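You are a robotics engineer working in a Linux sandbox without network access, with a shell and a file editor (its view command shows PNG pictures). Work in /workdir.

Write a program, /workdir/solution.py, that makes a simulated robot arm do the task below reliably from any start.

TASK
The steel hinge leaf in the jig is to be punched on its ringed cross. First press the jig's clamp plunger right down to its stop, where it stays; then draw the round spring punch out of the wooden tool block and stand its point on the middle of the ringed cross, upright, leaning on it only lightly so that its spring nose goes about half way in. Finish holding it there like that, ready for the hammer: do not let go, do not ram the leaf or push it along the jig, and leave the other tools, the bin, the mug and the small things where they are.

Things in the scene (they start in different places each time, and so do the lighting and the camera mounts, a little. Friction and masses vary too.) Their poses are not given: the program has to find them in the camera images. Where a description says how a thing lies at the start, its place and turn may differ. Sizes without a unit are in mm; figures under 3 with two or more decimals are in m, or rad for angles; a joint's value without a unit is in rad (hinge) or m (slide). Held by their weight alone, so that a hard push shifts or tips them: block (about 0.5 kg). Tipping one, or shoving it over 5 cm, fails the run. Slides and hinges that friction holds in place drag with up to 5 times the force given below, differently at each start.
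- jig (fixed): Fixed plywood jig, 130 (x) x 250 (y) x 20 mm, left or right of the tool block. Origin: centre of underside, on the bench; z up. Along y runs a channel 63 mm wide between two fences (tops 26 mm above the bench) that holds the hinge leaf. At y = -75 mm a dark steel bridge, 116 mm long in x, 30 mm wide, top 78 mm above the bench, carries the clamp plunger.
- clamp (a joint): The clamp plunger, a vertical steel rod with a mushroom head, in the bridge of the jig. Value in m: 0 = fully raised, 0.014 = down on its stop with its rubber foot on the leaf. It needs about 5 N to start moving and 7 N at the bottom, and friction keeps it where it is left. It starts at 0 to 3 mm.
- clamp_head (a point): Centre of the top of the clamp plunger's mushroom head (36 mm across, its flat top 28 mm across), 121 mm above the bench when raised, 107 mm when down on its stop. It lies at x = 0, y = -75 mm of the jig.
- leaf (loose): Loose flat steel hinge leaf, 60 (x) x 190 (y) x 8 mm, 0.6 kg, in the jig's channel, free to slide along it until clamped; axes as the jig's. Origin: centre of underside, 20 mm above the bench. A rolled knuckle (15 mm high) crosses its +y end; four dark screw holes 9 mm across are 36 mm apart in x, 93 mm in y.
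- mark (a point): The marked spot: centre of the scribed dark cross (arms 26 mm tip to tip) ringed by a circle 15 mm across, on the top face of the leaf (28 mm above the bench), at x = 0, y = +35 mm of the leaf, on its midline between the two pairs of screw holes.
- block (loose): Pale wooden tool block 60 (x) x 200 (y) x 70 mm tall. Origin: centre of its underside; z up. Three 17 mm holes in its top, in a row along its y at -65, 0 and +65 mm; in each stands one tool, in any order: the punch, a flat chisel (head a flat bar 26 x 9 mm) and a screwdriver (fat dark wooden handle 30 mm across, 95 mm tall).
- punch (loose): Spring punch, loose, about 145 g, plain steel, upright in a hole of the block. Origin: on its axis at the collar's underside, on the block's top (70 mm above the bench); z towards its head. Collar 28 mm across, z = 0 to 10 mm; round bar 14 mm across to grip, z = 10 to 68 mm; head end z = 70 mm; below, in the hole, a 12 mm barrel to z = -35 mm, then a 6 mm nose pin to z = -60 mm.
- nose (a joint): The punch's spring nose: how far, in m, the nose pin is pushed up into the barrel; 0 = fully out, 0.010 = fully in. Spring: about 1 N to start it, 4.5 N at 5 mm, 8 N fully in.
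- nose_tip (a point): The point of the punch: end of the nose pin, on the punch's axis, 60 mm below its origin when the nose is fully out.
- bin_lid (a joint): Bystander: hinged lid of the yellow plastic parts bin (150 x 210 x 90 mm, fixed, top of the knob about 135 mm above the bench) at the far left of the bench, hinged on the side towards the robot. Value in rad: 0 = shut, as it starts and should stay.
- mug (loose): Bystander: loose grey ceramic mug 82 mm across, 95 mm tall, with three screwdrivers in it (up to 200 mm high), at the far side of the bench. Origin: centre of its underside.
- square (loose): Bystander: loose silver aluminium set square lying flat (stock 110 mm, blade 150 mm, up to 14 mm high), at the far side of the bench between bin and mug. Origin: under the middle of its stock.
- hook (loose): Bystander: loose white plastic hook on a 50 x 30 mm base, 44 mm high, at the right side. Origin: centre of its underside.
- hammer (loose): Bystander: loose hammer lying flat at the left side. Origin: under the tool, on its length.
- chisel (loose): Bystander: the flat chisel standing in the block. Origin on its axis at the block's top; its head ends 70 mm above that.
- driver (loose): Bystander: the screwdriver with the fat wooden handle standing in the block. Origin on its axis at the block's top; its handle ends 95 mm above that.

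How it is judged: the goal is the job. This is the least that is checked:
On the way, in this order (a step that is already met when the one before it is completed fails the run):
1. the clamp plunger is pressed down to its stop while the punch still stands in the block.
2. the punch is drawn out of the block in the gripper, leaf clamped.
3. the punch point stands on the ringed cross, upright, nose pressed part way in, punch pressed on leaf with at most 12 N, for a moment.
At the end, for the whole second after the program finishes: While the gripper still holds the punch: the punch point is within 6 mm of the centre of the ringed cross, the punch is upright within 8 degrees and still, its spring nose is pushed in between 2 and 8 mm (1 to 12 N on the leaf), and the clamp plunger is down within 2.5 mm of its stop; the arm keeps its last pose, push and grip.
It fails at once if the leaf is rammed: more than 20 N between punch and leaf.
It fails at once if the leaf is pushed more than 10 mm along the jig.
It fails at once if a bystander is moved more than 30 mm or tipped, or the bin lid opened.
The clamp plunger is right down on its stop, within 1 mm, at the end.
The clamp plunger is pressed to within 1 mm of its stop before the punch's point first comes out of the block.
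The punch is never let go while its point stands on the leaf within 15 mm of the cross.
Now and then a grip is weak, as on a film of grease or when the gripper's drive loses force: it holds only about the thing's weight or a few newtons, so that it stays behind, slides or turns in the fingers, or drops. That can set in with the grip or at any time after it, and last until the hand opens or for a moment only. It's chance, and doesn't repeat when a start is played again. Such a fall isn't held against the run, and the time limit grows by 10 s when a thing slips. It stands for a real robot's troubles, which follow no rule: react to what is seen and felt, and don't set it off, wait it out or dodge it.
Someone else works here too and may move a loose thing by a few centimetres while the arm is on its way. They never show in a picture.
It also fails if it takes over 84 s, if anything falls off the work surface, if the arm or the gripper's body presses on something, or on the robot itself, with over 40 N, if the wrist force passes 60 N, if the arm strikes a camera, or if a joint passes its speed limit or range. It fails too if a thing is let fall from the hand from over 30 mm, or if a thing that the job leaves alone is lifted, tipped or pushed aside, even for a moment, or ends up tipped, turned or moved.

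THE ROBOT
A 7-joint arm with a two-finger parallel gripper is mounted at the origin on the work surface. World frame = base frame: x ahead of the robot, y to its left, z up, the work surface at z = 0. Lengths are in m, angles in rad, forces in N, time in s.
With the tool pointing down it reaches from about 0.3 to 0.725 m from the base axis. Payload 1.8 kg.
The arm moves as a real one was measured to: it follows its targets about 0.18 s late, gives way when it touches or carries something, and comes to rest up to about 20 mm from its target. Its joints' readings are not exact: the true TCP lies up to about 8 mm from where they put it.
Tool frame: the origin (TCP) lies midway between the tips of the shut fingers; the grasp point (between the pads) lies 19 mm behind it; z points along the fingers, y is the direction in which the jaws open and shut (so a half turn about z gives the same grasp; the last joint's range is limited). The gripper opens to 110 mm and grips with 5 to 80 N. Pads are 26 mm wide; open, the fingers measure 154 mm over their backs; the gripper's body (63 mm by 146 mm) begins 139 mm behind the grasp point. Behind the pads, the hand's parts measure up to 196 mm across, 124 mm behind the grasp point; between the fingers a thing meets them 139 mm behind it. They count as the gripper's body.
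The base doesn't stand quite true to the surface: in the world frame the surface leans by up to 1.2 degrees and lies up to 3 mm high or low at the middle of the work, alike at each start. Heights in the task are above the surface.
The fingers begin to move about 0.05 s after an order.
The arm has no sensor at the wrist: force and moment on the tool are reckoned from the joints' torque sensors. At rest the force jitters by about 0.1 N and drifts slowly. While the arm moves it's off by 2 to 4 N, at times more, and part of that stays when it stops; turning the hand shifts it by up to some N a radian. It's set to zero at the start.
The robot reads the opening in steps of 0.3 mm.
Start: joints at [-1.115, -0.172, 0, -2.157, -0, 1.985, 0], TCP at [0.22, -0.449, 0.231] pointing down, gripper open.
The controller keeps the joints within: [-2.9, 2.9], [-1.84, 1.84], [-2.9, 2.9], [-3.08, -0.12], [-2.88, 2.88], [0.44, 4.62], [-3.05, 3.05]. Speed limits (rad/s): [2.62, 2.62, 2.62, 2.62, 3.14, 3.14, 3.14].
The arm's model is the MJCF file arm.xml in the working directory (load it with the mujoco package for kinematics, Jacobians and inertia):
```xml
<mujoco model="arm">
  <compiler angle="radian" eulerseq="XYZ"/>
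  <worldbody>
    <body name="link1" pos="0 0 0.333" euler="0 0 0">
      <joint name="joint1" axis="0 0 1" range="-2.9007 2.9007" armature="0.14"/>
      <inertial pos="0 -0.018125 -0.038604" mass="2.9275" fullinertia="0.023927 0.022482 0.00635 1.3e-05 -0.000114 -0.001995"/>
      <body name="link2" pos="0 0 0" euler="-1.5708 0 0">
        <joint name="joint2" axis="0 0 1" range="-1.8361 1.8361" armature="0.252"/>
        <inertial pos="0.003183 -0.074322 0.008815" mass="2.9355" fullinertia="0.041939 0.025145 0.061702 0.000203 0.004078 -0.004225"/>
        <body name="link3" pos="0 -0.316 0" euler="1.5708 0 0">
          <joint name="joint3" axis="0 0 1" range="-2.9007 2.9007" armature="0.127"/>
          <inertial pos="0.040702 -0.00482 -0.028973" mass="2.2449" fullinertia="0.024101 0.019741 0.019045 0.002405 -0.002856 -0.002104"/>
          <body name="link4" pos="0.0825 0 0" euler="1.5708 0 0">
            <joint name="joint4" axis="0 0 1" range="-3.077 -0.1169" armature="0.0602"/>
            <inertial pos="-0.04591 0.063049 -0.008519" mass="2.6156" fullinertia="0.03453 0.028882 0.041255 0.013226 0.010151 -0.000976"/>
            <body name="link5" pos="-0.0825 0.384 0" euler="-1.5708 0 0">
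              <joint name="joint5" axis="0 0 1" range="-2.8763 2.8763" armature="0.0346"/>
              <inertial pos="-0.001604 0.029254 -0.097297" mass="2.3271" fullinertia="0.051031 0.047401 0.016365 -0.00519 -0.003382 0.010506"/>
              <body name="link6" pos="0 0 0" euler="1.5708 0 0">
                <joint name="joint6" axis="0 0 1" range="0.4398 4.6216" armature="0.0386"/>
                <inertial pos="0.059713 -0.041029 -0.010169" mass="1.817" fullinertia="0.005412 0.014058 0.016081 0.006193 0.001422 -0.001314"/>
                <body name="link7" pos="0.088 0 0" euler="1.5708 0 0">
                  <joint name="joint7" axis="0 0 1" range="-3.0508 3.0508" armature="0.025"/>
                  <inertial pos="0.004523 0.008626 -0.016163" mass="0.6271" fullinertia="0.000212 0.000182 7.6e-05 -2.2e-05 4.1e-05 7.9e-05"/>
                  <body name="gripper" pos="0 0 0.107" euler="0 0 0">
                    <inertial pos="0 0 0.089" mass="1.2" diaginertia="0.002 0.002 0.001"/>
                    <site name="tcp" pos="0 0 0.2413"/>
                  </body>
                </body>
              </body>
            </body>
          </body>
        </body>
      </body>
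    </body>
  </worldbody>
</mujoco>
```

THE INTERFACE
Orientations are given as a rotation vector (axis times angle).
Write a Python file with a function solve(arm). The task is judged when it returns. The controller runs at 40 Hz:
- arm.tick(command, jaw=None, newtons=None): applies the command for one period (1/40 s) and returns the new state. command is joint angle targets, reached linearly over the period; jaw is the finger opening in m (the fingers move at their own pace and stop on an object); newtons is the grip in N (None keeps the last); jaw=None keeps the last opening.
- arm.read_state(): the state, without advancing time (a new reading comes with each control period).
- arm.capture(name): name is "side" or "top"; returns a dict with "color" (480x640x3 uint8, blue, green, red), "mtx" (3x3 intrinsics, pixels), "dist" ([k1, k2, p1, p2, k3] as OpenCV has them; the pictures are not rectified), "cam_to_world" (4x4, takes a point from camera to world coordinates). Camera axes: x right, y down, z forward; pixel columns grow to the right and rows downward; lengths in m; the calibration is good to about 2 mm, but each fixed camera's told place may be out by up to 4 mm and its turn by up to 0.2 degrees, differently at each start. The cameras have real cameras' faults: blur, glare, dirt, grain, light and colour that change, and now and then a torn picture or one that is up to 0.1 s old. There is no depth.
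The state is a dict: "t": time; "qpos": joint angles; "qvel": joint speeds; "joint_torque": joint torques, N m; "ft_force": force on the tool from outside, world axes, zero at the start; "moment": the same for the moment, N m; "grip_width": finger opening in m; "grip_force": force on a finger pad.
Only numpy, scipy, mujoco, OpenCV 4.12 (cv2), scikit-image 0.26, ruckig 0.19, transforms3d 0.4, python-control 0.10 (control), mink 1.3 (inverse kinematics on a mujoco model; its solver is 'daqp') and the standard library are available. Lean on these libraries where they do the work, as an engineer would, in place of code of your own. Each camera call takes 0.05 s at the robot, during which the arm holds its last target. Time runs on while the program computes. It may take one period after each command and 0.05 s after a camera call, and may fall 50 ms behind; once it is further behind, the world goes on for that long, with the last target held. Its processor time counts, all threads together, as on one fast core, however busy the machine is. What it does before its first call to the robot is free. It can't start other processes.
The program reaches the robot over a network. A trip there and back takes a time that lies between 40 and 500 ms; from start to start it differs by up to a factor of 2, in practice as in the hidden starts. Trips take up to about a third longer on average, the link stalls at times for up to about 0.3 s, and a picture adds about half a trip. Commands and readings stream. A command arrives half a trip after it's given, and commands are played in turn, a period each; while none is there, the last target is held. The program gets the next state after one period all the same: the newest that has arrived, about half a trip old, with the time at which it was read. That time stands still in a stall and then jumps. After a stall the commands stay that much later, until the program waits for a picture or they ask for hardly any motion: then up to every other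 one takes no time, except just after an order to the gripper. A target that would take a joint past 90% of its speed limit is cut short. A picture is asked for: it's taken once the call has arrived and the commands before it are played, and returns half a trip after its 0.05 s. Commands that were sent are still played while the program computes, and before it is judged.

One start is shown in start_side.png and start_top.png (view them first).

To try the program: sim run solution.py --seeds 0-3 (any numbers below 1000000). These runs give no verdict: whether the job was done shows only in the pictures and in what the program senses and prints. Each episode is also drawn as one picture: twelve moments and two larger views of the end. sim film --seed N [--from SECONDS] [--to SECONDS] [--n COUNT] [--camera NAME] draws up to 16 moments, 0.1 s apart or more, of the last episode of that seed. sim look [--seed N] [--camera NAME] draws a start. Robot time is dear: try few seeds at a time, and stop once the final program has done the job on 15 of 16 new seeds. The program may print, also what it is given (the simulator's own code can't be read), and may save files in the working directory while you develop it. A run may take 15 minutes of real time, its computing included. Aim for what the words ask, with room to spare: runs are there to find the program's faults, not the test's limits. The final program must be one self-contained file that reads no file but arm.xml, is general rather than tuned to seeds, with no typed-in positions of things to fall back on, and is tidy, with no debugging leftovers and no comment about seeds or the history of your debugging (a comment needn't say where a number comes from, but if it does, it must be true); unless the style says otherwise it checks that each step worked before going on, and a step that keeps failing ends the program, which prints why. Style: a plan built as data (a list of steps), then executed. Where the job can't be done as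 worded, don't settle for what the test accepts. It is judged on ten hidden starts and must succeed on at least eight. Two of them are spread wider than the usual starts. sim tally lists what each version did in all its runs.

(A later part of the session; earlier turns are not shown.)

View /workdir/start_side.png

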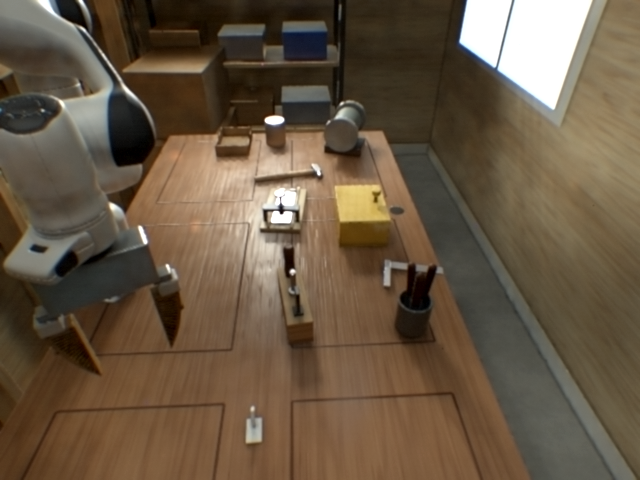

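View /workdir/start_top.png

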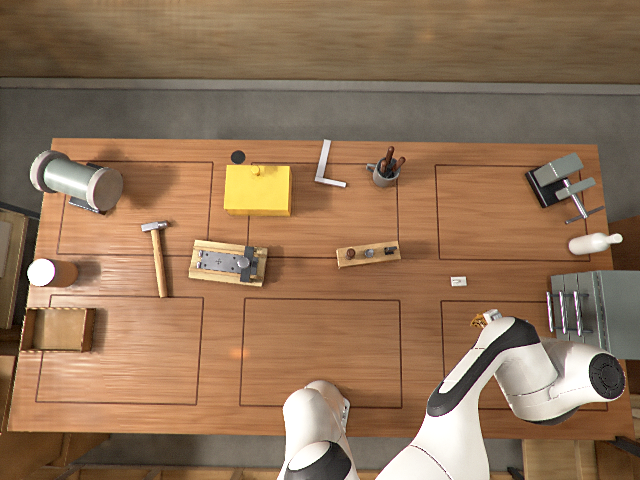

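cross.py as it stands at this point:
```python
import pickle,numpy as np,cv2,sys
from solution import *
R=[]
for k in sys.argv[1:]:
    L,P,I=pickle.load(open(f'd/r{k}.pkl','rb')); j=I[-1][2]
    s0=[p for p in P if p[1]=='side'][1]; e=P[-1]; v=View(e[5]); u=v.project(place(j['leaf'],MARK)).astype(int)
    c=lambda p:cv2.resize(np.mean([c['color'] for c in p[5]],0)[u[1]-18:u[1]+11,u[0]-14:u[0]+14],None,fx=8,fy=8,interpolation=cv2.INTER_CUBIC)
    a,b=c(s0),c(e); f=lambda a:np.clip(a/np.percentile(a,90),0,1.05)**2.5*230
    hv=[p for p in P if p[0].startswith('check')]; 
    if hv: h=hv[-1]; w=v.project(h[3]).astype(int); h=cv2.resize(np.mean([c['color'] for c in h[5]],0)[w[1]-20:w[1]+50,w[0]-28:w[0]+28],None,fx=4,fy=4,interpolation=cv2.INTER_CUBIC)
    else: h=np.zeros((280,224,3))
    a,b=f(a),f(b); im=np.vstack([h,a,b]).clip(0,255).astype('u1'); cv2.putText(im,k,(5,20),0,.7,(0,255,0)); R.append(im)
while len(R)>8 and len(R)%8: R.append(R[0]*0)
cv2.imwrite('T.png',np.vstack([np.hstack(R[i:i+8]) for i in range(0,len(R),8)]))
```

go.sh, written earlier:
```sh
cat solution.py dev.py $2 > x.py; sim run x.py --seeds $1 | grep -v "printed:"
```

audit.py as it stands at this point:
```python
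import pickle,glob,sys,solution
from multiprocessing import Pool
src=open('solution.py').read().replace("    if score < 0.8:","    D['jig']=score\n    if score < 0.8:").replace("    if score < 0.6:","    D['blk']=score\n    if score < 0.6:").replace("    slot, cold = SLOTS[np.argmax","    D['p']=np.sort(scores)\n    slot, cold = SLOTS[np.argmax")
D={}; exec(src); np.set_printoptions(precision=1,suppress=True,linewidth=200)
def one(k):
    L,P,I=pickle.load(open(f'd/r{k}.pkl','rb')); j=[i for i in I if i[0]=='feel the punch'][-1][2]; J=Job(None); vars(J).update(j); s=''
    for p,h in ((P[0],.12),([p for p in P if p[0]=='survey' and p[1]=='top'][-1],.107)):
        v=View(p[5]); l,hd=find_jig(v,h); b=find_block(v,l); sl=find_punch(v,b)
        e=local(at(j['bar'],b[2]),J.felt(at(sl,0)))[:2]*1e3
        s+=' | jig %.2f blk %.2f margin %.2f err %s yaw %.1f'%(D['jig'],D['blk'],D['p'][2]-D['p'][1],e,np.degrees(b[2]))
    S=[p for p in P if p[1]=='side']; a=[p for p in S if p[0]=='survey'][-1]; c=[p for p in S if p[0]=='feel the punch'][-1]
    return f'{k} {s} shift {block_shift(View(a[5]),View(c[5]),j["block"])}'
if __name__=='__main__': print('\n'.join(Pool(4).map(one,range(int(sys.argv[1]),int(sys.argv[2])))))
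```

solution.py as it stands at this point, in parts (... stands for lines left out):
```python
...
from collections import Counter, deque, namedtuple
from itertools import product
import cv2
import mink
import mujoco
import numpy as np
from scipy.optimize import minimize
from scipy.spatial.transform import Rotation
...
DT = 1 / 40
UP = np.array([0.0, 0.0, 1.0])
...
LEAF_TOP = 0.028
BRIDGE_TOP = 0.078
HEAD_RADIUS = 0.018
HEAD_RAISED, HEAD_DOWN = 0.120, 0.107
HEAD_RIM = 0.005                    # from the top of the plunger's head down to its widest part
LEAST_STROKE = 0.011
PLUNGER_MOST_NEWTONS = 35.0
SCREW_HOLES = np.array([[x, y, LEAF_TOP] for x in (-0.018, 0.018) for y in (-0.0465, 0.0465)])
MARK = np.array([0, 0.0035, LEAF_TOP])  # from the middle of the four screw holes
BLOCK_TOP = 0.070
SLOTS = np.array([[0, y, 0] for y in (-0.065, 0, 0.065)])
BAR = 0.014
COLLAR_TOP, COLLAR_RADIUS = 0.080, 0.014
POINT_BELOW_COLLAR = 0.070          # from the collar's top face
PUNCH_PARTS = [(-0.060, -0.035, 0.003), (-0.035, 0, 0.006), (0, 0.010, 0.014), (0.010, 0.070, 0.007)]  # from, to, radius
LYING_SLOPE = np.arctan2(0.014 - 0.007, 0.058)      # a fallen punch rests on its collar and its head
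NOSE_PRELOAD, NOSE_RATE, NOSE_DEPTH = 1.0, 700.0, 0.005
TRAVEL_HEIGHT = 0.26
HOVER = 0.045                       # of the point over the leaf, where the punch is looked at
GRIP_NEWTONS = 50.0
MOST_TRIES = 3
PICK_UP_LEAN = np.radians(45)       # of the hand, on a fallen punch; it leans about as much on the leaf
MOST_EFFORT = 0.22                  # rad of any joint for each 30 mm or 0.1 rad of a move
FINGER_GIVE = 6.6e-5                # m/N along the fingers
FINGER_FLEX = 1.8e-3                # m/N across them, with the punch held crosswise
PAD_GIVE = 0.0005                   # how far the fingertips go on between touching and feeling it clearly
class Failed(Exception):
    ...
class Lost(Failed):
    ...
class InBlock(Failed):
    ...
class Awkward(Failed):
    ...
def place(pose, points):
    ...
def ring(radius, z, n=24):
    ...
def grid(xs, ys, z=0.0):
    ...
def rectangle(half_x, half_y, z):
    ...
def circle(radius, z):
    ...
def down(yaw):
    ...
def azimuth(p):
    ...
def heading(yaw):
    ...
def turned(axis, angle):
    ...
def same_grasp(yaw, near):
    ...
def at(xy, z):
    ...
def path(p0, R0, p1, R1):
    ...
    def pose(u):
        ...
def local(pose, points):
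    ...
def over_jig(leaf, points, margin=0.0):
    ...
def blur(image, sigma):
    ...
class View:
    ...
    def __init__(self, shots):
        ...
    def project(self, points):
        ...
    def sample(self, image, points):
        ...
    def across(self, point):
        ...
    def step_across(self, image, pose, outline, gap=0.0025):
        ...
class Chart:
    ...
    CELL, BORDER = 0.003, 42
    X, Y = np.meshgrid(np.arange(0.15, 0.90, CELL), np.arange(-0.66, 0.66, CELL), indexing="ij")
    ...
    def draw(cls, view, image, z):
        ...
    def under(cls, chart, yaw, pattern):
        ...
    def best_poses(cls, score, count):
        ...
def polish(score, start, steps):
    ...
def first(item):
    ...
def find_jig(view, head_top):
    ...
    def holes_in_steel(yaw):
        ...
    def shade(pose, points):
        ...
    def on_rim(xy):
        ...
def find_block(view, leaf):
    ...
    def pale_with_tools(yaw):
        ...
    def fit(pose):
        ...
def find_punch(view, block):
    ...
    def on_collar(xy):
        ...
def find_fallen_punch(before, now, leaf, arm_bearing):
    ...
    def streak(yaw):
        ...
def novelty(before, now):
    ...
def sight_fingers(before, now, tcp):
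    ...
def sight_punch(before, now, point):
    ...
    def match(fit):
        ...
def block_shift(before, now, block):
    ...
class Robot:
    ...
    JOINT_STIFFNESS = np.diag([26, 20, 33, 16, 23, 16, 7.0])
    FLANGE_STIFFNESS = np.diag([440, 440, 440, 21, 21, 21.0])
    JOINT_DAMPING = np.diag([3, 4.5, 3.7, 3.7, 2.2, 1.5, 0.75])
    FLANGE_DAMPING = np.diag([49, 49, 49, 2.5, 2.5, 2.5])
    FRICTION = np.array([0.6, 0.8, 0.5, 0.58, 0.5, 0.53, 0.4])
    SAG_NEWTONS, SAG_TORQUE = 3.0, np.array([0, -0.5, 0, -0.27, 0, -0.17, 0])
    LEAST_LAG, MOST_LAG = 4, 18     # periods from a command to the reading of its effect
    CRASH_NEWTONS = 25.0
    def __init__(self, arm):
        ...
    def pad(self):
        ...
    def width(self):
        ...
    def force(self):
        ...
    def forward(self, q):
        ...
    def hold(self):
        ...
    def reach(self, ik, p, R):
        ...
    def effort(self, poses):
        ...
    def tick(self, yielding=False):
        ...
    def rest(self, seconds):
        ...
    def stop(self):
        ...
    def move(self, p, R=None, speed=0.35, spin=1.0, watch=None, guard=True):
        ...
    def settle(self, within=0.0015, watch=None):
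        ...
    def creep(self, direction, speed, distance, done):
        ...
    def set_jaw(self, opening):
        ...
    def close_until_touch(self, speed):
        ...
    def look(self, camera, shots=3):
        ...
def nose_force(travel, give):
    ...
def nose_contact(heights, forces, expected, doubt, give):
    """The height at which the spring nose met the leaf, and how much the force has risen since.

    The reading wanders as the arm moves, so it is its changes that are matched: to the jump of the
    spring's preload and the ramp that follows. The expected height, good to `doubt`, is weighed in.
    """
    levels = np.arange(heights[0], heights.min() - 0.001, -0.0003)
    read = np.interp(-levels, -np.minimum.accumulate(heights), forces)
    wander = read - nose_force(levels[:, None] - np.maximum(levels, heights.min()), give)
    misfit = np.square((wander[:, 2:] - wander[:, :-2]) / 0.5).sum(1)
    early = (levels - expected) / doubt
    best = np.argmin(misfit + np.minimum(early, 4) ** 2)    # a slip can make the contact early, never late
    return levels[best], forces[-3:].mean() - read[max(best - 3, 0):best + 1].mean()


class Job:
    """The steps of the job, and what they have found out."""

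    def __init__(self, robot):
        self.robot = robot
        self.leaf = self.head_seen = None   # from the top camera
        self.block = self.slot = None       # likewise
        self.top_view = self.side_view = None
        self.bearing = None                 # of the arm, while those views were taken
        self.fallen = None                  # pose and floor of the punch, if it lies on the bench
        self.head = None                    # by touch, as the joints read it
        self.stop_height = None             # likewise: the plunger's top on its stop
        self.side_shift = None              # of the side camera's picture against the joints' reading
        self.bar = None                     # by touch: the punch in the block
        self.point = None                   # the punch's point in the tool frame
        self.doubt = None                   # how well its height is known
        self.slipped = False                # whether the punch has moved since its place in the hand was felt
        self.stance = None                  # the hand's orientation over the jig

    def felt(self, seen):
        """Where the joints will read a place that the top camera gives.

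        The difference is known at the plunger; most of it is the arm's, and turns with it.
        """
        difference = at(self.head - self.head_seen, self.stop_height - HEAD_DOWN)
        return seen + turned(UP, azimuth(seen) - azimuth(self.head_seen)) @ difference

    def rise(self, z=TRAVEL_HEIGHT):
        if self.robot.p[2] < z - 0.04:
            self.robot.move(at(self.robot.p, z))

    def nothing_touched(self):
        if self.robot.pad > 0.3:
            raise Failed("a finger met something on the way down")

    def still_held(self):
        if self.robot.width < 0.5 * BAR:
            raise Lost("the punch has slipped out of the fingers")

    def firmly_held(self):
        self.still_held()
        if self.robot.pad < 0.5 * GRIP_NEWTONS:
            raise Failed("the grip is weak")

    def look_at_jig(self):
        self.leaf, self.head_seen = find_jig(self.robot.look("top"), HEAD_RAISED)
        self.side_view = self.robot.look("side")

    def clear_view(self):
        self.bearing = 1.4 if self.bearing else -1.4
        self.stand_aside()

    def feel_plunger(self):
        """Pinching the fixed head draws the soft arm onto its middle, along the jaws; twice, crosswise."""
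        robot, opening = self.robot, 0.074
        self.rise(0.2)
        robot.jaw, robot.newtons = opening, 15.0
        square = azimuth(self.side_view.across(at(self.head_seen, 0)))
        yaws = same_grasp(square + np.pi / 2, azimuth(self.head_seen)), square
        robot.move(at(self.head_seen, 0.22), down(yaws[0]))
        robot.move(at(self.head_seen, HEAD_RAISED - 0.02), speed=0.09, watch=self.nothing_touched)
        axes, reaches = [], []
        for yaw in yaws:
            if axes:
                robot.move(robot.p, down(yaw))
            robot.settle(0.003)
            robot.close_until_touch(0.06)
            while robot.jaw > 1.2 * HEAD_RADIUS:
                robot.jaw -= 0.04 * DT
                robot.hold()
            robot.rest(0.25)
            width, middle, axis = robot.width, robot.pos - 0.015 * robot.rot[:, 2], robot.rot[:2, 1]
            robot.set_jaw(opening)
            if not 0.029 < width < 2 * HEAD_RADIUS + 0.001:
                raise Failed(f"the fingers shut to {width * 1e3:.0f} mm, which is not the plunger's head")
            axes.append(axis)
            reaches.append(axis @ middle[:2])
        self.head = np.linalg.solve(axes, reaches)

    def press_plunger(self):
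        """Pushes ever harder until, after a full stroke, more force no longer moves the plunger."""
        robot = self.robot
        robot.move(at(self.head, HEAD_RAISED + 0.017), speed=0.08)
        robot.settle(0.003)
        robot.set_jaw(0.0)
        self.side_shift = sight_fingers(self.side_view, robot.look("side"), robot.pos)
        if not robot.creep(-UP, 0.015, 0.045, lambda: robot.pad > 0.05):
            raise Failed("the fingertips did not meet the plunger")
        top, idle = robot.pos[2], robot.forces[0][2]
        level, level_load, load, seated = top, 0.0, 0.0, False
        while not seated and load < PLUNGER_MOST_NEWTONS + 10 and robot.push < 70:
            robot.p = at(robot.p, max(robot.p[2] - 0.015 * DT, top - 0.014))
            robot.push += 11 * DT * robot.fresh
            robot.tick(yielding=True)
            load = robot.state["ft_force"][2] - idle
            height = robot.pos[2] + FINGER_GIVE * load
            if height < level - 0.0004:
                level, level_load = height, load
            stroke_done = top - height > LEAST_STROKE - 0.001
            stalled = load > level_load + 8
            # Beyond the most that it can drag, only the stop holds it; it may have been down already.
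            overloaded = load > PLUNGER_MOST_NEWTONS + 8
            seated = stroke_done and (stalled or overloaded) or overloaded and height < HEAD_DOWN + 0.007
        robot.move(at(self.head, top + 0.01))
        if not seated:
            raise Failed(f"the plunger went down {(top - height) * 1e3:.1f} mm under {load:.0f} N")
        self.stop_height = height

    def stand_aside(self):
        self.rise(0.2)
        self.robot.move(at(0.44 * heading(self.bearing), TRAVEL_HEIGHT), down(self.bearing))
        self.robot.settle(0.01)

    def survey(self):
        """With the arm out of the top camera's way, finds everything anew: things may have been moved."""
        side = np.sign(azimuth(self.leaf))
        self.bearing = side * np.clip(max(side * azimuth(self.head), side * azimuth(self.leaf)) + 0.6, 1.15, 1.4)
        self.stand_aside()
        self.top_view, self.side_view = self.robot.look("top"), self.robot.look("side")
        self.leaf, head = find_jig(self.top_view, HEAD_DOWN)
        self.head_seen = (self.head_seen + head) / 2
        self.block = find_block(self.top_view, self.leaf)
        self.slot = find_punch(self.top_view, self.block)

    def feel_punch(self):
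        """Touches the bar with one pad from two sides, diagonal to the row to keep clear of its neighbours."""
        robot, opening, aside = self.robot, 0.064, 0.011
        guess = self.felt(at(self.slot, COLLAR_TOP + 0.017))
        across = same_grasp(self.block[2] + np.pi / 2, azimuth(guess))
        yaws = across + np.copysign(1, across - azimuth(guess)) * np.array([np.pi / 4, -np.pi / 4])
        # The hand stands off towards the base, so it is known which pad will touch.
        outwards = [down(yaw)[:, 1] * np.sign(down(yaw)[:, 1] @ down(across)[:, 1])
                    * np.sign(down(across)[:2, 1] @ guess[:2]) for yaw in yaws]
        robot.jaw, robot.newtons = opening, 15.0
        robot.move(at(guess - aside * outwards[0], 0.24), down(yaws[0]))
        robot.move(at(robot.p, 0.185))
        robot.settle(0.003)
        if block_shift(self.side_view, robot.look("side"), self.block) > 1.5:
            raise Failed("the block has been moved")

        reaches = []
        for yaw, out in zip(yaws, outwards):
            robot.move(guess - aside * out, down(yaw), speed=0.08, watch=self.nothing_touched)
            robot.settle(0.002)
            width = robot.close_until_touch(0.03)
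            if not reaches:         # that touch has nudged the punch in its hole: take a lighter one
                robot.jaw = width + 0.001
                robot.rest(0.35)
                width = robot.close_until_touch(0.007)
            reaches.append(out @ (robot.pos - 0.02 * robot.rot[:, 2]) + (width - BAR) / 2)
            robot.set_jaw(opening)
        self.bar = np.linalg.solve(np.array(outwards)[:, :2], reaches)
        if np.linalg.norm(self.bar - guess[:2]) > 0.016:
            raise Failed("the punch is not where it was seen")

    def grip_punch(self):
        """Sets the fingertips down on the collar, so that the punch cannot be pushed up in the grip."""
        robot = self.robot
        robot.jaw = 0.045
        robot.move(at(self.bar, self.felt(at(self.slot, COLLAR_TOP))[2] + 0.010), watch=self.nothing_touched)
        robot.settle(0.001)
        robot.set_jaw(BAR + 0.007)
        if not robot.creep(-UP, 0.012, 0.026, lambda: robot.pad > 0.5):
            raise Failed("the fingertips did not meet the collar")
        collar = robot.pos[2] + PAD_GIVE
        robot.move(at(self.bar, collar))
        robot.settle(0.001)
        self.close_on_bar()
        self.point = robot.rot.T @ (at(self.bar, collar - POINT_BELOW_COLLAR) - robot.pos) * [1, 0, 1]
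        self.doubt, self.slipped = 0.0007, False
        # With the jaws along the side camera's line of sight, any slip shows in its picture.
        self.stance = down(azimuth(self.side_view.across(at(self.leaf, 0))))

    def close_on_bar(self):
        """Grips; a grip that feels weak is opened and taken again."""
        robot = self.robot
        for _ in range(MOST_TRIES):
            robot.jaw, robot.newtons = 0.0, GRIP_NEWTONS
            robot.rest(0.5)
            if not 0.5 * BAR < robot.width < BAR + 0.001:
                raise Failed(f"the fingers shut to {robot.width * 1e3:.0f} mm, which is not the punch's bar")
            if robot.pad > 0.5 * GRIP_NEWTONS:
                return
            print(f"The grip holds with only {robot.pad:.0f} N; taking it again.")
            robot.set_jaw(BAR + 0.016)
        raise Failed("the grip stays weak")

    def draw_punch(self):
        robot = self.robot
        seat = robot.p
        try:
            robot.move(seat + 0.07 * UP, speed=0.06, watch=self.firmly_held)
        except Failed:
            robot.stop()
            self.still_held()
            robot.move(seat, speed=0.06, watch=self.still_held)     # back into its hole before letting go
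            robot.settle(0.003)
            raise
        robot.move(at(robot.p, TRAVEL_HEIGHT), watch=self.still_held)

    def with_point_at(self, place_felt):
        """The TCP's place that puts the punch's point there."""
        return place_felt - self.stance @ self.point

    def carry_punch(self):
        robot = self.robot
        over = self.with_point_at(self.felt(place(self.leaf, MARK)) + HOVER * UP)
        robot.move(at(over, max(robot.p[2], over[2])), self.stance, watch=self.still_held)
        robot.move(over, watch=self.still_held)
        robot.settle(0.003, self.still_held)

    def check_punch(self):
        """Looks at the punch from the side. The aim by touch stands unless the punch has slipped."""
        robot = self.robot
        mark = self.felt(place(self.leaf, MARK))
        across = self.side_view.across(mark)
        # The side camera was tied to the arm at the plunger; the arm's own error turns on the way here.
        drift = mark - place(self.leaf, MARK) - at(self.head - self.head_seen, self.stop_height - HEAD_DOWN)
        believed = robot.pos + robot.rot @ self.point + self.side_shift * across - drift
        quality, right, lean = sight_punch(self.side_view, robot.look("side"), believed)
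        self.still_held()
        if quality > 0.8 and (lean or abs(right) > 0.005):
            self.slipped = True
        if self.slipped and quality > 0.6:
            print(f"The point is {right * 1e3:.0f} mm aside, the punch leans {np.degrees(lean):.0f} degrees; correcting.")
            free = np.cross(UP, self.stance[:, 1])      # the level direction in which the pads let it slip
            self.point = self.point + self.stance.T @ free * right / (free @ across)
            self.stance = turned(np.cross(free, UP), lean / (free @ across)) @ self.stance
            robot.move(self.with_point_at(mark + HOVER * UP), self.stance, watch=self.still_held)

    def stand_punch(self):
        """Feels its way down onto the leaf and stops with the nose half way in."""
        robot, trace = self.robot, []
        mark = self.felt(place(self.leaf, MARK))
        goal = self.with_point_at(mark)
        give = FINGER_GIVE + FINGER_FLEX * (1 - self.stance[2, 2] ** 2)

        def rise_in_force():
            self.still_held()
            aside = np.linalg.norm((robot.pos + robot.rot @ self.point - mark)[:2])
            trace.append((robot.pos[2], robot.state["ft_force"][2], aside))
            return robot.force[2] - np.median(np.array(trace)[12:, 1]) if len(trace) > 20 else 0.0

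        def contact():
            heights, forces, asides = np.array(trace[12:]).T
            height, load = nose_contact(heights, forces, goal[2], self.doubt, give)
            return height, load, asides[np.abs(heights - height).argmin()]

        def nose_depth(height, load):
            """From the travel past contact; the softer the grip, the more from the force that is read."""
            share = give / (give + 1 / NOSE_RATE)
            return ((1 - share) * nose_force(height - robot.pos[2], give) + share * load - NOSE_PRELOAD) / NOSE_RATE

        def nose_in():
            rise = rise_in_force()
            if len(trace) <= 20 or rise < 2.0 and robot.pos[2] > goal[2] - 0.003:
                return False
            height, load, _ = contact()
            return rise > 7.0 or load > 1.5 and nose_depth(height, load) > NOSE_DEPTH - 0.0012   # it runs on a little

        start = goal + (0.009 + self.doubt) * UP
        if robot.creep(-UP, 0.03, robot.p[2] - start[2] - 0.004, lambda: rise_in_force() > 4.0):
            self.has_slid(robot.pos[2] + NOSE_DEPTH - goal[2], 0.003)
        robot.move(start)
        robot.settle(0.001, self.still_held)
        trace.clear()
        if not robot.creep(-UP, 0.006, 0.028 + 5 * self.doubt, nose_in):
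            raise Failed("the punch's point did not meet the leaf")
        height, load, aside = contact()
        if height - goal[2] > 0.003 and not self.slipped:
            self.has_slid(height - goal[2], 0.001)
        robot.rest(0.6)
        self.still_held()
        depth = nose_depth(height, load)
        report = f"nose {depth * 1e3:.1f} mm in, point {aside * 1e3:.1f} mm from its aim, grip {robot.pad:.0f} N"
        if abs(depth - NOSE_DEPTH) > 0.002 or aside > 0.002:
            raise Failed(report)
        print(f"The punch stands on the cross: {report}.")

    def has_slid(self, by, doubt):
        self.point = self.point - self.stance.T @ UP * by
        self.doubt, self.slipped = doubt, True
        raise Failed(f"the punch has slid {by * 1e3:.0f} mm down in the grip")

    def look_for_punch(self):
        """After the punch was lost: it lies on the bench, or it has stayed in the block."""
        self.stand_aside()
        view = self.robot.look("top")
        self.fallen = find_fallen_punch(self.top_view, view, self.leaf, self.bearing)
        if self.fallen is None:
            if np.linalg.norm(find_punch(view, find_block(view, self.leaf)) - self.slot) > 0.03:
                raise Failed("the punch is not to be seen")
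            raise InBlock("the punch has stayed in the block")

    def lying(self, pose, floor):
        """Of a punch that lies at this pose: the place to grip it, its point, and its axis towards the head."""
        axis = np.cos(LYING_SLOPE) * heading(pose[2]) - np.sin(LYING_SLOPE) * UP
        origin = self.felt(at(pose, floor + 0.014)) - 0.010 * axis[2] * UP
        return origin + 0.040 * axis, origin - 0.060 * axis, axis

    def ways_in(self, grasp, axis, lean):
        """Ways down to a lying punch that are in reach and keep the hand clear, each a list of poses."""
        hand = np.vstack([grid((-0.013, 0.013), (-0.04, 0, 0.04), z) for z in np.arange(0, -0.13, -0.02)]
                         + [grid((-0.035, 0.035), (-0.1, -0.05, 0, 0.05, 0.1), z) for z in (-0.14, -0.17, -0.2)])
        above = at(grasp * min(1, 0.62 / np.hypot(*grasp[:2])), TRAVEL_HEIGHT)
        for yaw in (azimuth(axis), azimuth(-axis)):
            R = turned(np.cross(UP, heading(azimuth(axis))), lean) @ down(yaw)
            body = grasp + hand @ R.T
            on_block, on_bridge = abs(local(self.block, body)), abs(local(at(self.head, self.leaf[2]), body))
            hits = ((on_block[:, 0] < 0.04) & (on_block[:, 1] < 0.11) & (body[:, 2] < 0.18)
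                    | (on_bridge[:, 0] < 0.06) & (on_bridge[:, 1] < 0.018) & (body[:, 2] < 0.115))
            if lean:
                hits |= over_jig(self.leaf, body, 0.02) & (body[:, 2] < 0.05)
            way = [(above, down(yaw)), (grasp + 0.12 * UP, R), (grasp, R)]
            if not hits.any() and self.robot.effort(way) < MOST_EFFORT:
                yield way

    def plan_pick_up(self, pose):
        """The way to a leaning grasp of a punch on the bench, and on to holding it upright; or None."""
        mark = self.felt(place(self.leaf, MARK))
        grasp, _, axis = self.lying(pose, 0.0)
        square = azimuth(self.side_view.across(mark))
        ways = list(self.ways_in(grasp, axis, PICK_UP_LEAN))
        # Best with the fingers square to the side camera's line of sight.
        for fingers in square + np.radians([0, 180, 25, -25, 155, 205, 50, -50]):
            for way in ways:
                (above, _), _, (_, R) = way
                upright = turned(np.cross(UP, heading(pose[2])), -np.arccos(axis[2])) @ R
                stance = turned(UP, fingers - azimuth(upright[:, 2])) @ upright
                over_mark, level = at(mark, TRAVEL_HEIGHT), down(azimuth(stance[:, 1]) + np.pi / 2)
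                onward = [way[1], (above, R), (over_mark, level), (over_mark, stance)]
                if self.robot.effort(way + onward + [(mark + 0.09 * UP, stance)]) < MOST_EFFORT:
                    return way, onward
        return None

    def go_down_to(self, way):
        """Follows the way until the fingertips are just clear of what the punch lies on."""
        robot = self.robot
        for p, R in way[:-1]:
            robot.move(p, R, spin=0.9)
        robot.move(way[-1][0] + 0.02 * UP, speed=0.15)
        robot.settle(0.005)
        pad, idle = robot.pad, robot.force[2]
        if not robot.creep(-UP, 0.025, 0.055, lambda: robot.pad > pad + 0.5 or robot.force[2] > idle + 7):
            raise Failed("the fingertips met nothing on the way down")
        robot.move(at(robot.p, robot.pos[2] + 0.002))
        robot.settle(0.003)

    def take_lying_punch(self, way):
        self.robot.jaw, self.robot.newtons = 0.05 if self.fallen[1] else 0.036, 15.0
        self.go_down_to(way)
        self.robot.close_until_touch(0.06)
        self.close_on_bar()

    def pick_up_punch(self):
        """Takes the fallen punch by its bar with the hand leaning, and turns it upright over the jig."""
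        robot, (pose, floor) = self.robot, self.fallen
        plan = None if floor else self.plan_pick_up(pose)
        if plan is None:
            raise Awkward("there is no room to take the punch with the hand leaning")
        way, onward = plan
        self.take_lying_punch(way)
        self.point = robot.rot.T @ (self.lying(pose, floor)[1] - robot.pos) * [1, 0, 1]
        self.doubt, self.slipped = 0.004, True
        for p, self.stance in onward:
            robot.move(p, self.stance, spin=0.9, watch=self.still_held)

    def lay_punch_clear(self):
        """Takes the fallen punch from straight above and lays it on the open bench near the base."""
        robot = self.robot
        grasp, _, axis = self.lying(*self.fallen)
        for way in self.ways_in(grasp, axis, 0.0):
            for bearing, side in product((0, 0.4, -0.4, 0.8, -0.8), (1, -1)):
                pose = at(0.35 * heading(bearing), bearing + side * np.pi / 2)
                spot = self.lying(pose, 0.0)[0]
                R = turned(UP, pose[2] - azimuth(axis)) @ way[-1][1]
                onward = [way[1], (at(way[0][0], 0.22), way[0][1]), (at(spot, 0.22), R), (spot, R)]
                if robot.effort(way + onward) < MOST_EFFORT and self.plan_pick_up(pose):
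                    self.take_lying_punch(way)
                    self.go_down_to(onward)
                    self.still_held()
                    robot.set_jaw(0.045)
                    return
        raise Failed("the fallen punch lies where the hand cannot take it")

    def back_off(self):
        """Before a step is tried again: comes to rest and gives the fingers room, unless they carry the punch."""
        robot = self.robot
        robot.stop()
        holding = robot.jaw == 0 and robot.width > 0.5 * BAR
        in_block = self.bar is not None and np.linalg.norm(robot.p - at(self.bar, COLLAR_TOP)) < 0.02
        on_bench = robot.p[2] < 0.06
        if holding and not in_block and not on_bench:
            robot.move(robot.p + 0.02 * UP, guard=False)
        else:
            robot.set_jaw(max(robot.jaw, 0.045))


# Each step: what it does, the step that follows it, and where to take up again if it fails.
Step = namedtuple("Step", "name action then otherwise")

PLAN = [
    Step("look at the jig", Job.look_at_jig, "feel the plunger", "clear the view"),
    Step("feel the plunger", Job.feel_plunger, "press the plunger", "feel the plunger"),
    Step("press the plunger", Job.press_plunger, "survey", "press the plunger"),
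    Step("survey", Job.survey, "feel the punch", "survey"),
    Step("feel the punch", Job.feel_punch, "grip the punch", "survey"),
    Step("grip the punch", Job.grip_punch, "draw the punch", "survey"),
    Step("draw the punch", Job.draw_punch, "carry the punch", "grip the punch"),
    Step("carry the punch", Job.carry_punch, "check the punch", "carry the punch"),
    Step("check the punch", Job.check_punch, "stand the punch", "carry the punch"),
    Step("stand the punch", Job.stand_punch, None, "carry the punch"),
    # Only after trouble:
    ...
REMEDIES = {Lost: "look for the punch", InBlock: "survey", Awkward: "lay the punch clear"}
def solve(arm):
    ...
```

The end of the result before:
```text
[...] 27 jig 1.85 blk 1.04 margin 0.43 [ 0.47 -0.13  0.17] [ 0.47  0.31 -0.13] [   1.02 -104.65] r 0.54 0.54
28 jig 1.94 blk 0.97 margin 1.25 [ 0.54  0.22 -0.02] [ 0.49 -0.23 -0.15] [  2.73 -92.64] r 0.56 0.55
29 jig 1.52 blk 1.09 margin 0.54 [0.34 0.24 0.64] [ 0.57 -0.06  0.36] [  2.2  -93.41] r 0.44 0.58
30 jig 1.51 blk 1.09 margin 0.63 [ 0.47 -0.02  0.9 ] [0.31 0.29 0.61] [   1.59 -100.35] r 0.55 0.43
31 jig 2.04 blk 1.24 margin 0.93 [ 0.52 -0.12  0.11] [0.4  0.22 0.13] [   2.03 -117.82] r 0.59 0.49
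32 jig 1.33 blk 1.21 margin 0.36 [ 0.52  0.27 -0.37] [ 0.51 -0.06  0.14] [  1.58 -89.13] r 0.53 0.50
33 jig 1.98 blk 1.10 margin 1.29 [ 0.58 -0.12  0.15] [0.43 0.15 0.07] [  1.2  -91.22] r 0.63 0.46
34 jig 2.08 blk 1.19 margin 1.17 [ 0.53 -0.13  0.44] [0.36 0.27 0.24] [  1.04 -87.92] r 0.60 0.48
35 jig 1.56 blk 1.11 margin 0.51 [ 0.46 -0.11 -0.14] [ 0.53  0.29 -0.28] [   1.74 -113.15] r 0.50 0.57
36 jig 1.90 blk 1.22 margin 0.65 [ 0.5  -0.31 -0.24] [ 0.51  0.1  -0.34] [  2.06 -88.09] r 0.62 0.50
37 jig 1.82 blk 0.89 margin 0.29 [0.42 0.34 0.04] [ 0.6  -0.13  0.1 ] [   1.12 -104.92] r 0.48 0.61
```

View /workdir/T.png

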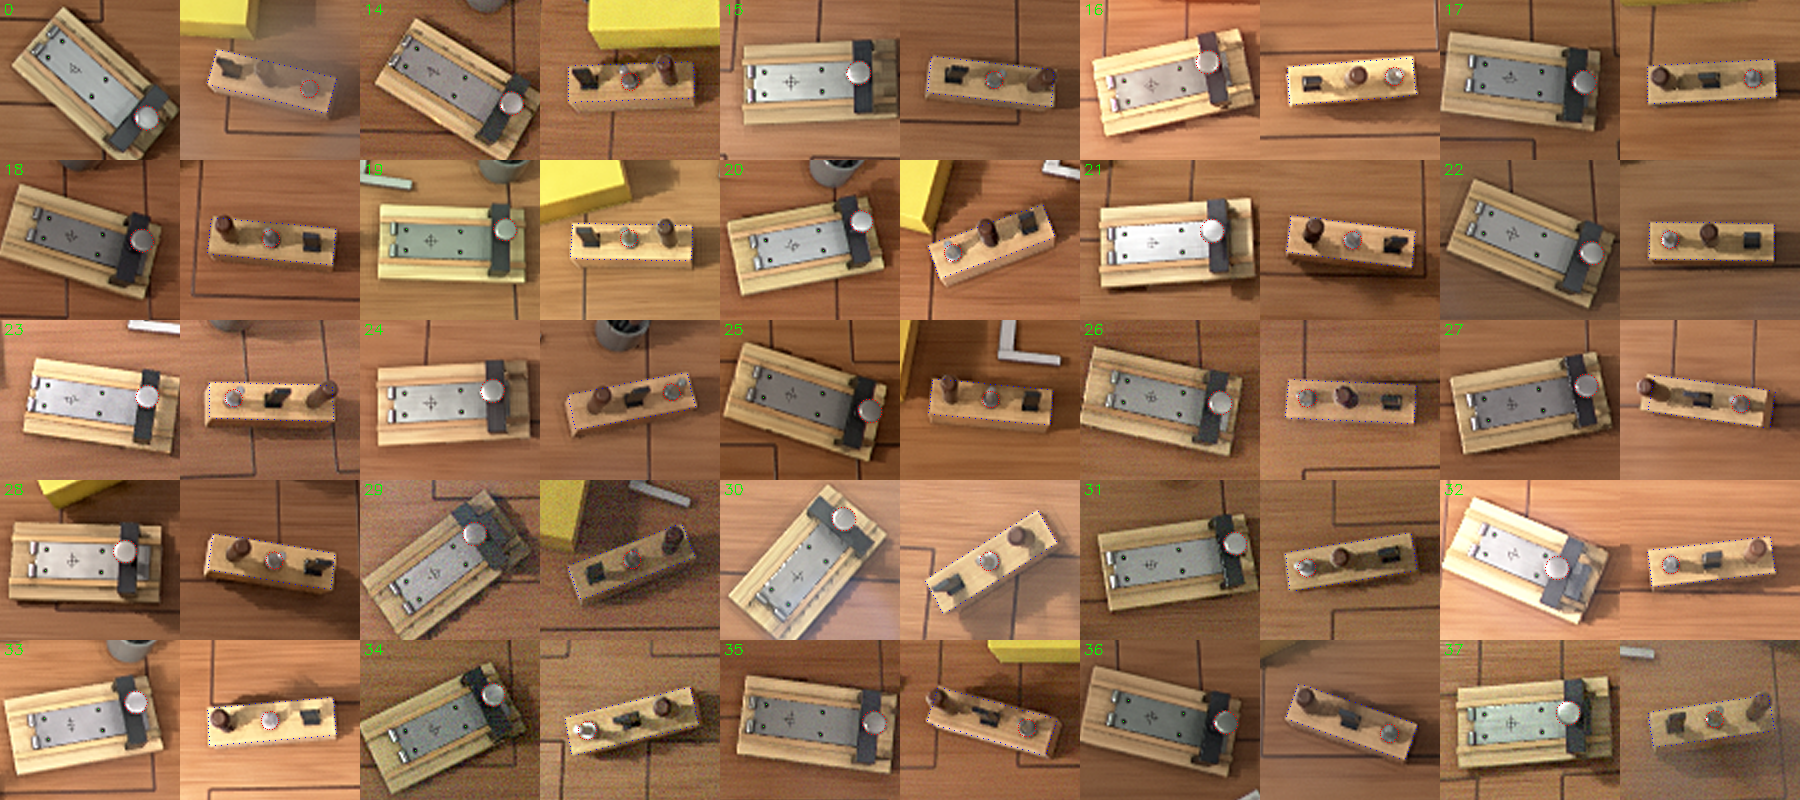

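```bash
cd /workdir; python - <<'E'
exec(open('ed.py').read())
rep('''    def look_at_jig(self):
        self.leaf, self.head_seen = find_jig(self.robot.look("top"), HEAD_RAISED)
        self.side_view = self.robot.look("side")
''','''    def look_at_bench(self):
        self.top_view, self.side_view = self.robot.look("top"), self.robot.look("side")
        self.leaf, self.head_seen = find_jig(self.top_view, HEAD_RAISED)
        self.block = find_block(self.top_view, self.leaf)
''')
s=s.replace("look at the jig","look at the bench").replace("look_at_jig","look_at_bench")
rep("side = np.sign(azimuth(self.leaf))","side = np.sign(azimuth(self.leaf) - azimuth(self.block))")
rep("    if score < 0.6:","    if score < 0.55:")
save()
E
sed -i 's/score < 0.6:/score < 0.55:/g' audit.py aud2.py
cat > inj2.py <<'E'

def inject(job):
    r=job.robot
    if not getattr(inject,'done',0):
        inject.done=1; r.set_jaw(.03); r.move(r.p+.07*UP,speed=.06); r.jaw=0; r.rest(.4); job.still_held()
    Job.draw_punch(job)
PLAN[6]=wrap(PLAN[6]._replace(action=inject))
E
sh go.sh 105,106,110,116 ; sh go.sh 0 inj2.py; sim tally | tail -3;  python cross.py 29 30 31 32 33
```

View /workdir/T.png

```text
seed 105: ran (49.07 s, 0.68 s of it while the program computed)
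  peaks (forces smoothed over 0.04 s; joint_speed as a share of its limit): {'wrist_N': 12.08, 'joint_speed': 0.63}
    The grip holds with only 6 N; taking it again.
    The punch stands on the cross: nose 4.9 mm in, point 0.6 mm from its aim, grip 50 N.
    r30 look:0.0 feel:9.3 press:14.1 survey:16.6 feel:30.2 grip:36.2 draw:38.1 carry:41.1 check:41.1 stand:47.3
    off [  2.3124 -10.5001] stop 108.5 baroff [-1.9228 -8.3472] point [-0.1891  0.     70.181 ]
seed 106: ran (49.28 s, 0.6 s of it while the program computed)
  peaks (forces smoothed over 0.04 s; joint_speed as a share of its limit): {'wrist_N': 13.26, 'joint_speed': 0.67}
    The punch stands on the cross: nose 4.9 mm in, point 0.8 mm from its aim, grip 50 N.
    r32 look:0.0 feel:10.5 press:15.9 survey:18.2 feel:31.0 grip:36.1 draw:38.0 carry:41.4 check:41.4 stand:47.5
    off [7.3014 2.8465] stop 107.7 baroff [4.9475 1.4068] point [-0.4536 -0.     69.776 ]
seed 110: ran (50.07 s, 0.69 s of it while the program computed)
  peaks (forces smoothed over 0.04 s; joint_speed as a share of its limit): {'wrist_N': 20.34, 'joint_speed': 0.65}
    The punch stands on the cross: nose 4.9 mm in, point 0.7 mm from its aim, grip 50 N.
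    r29 look:0.0 feel:9.8 press:15.8 survey:18.1 feel:30.9 grip:35.6 draw:37.5 carry:41.5 check:41.5 stand:48.3
    off [11.3865  0.8598] stop 107.5 baroff [10.4577 -4.6666] point [-0.7939  0.     70.7669]
seed 116: ran (50.59 s, 0.56 s of it while the program computed)
  peaks (forces smoothed over 0.04 s; joint_speed as a share of its limit): {'wrist_N': 18.08, 'joint_speed': 0.88}
    The punch stands on the cross: nose 5.2 mm in, point 0.4 mm from its aim, grip 51 N.
    r31 look:0.0 feel:10.0 press:16.4 survey:18.9 feel:31.8 grip:36.8 draw:38.7 carry:42.0 check:42.0 stand:48.8
    off [ 7.4758 -8.0762] stop 108.1 baroff [ 7.1508 -5.0559] point [-0.1869 -0.     69.5567]
seed 105 drawn, picture: /workdir/pics/film_75_105.png
seed 106 drawn, picture: /workdir/pics/film_75_106.png
seed 110 drawn, picture: /workdir/pics/film_75_110.png
seed 116 drawn, picture: /workdir/pics/film_75_116.png
4 run
seed 0: ran (70.65 s, 1.4 s of it while the program computed)
  peaks (forces smoothed over 0.04 s; joint_speed as a share of its limit): {'wrist_N': 14.15, 'joint_speed': 0.73}
    34.6 s, draw the punch: the punch has slipped out of the fingers
    38.0 s, look for the punch: the punch has stayed in the block
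    The punch stands on the cross: nose 5.1 mm in, point 0.7 mm from its aim, grip 50 N.
    r33 look:0.0 feel:8.4 press:12.6 survey:14.6 feel:27.2 grip:32.7 draw:34.6 look:38.0 survey:39.6 feel:51.9 grip:57.6 draw:59.5 carry:62.8 check:62.8 stand:69.0
    off [ 3.4217 -4.762 ] stop 112.0 baroff [ 3.9714 -2.2626] point [ 0.4563 -0.     69.7532]
seed 0 drawn, picture: /workdir/pics/film_76_0.png
1 run
version 12, x.py: 4 runs, on seeds 105-106,110,116; peak wrist force 20 N, highest fall 0 mm, largest shift of a thing to be left alone 0 mm
version 13, x.py: 1 runs, on seeds 0; peak wrist force 14 N, highest fall 0 mm, largest shift of a thing to be left alone 0 mm
The program as it stands hasn't run.
```

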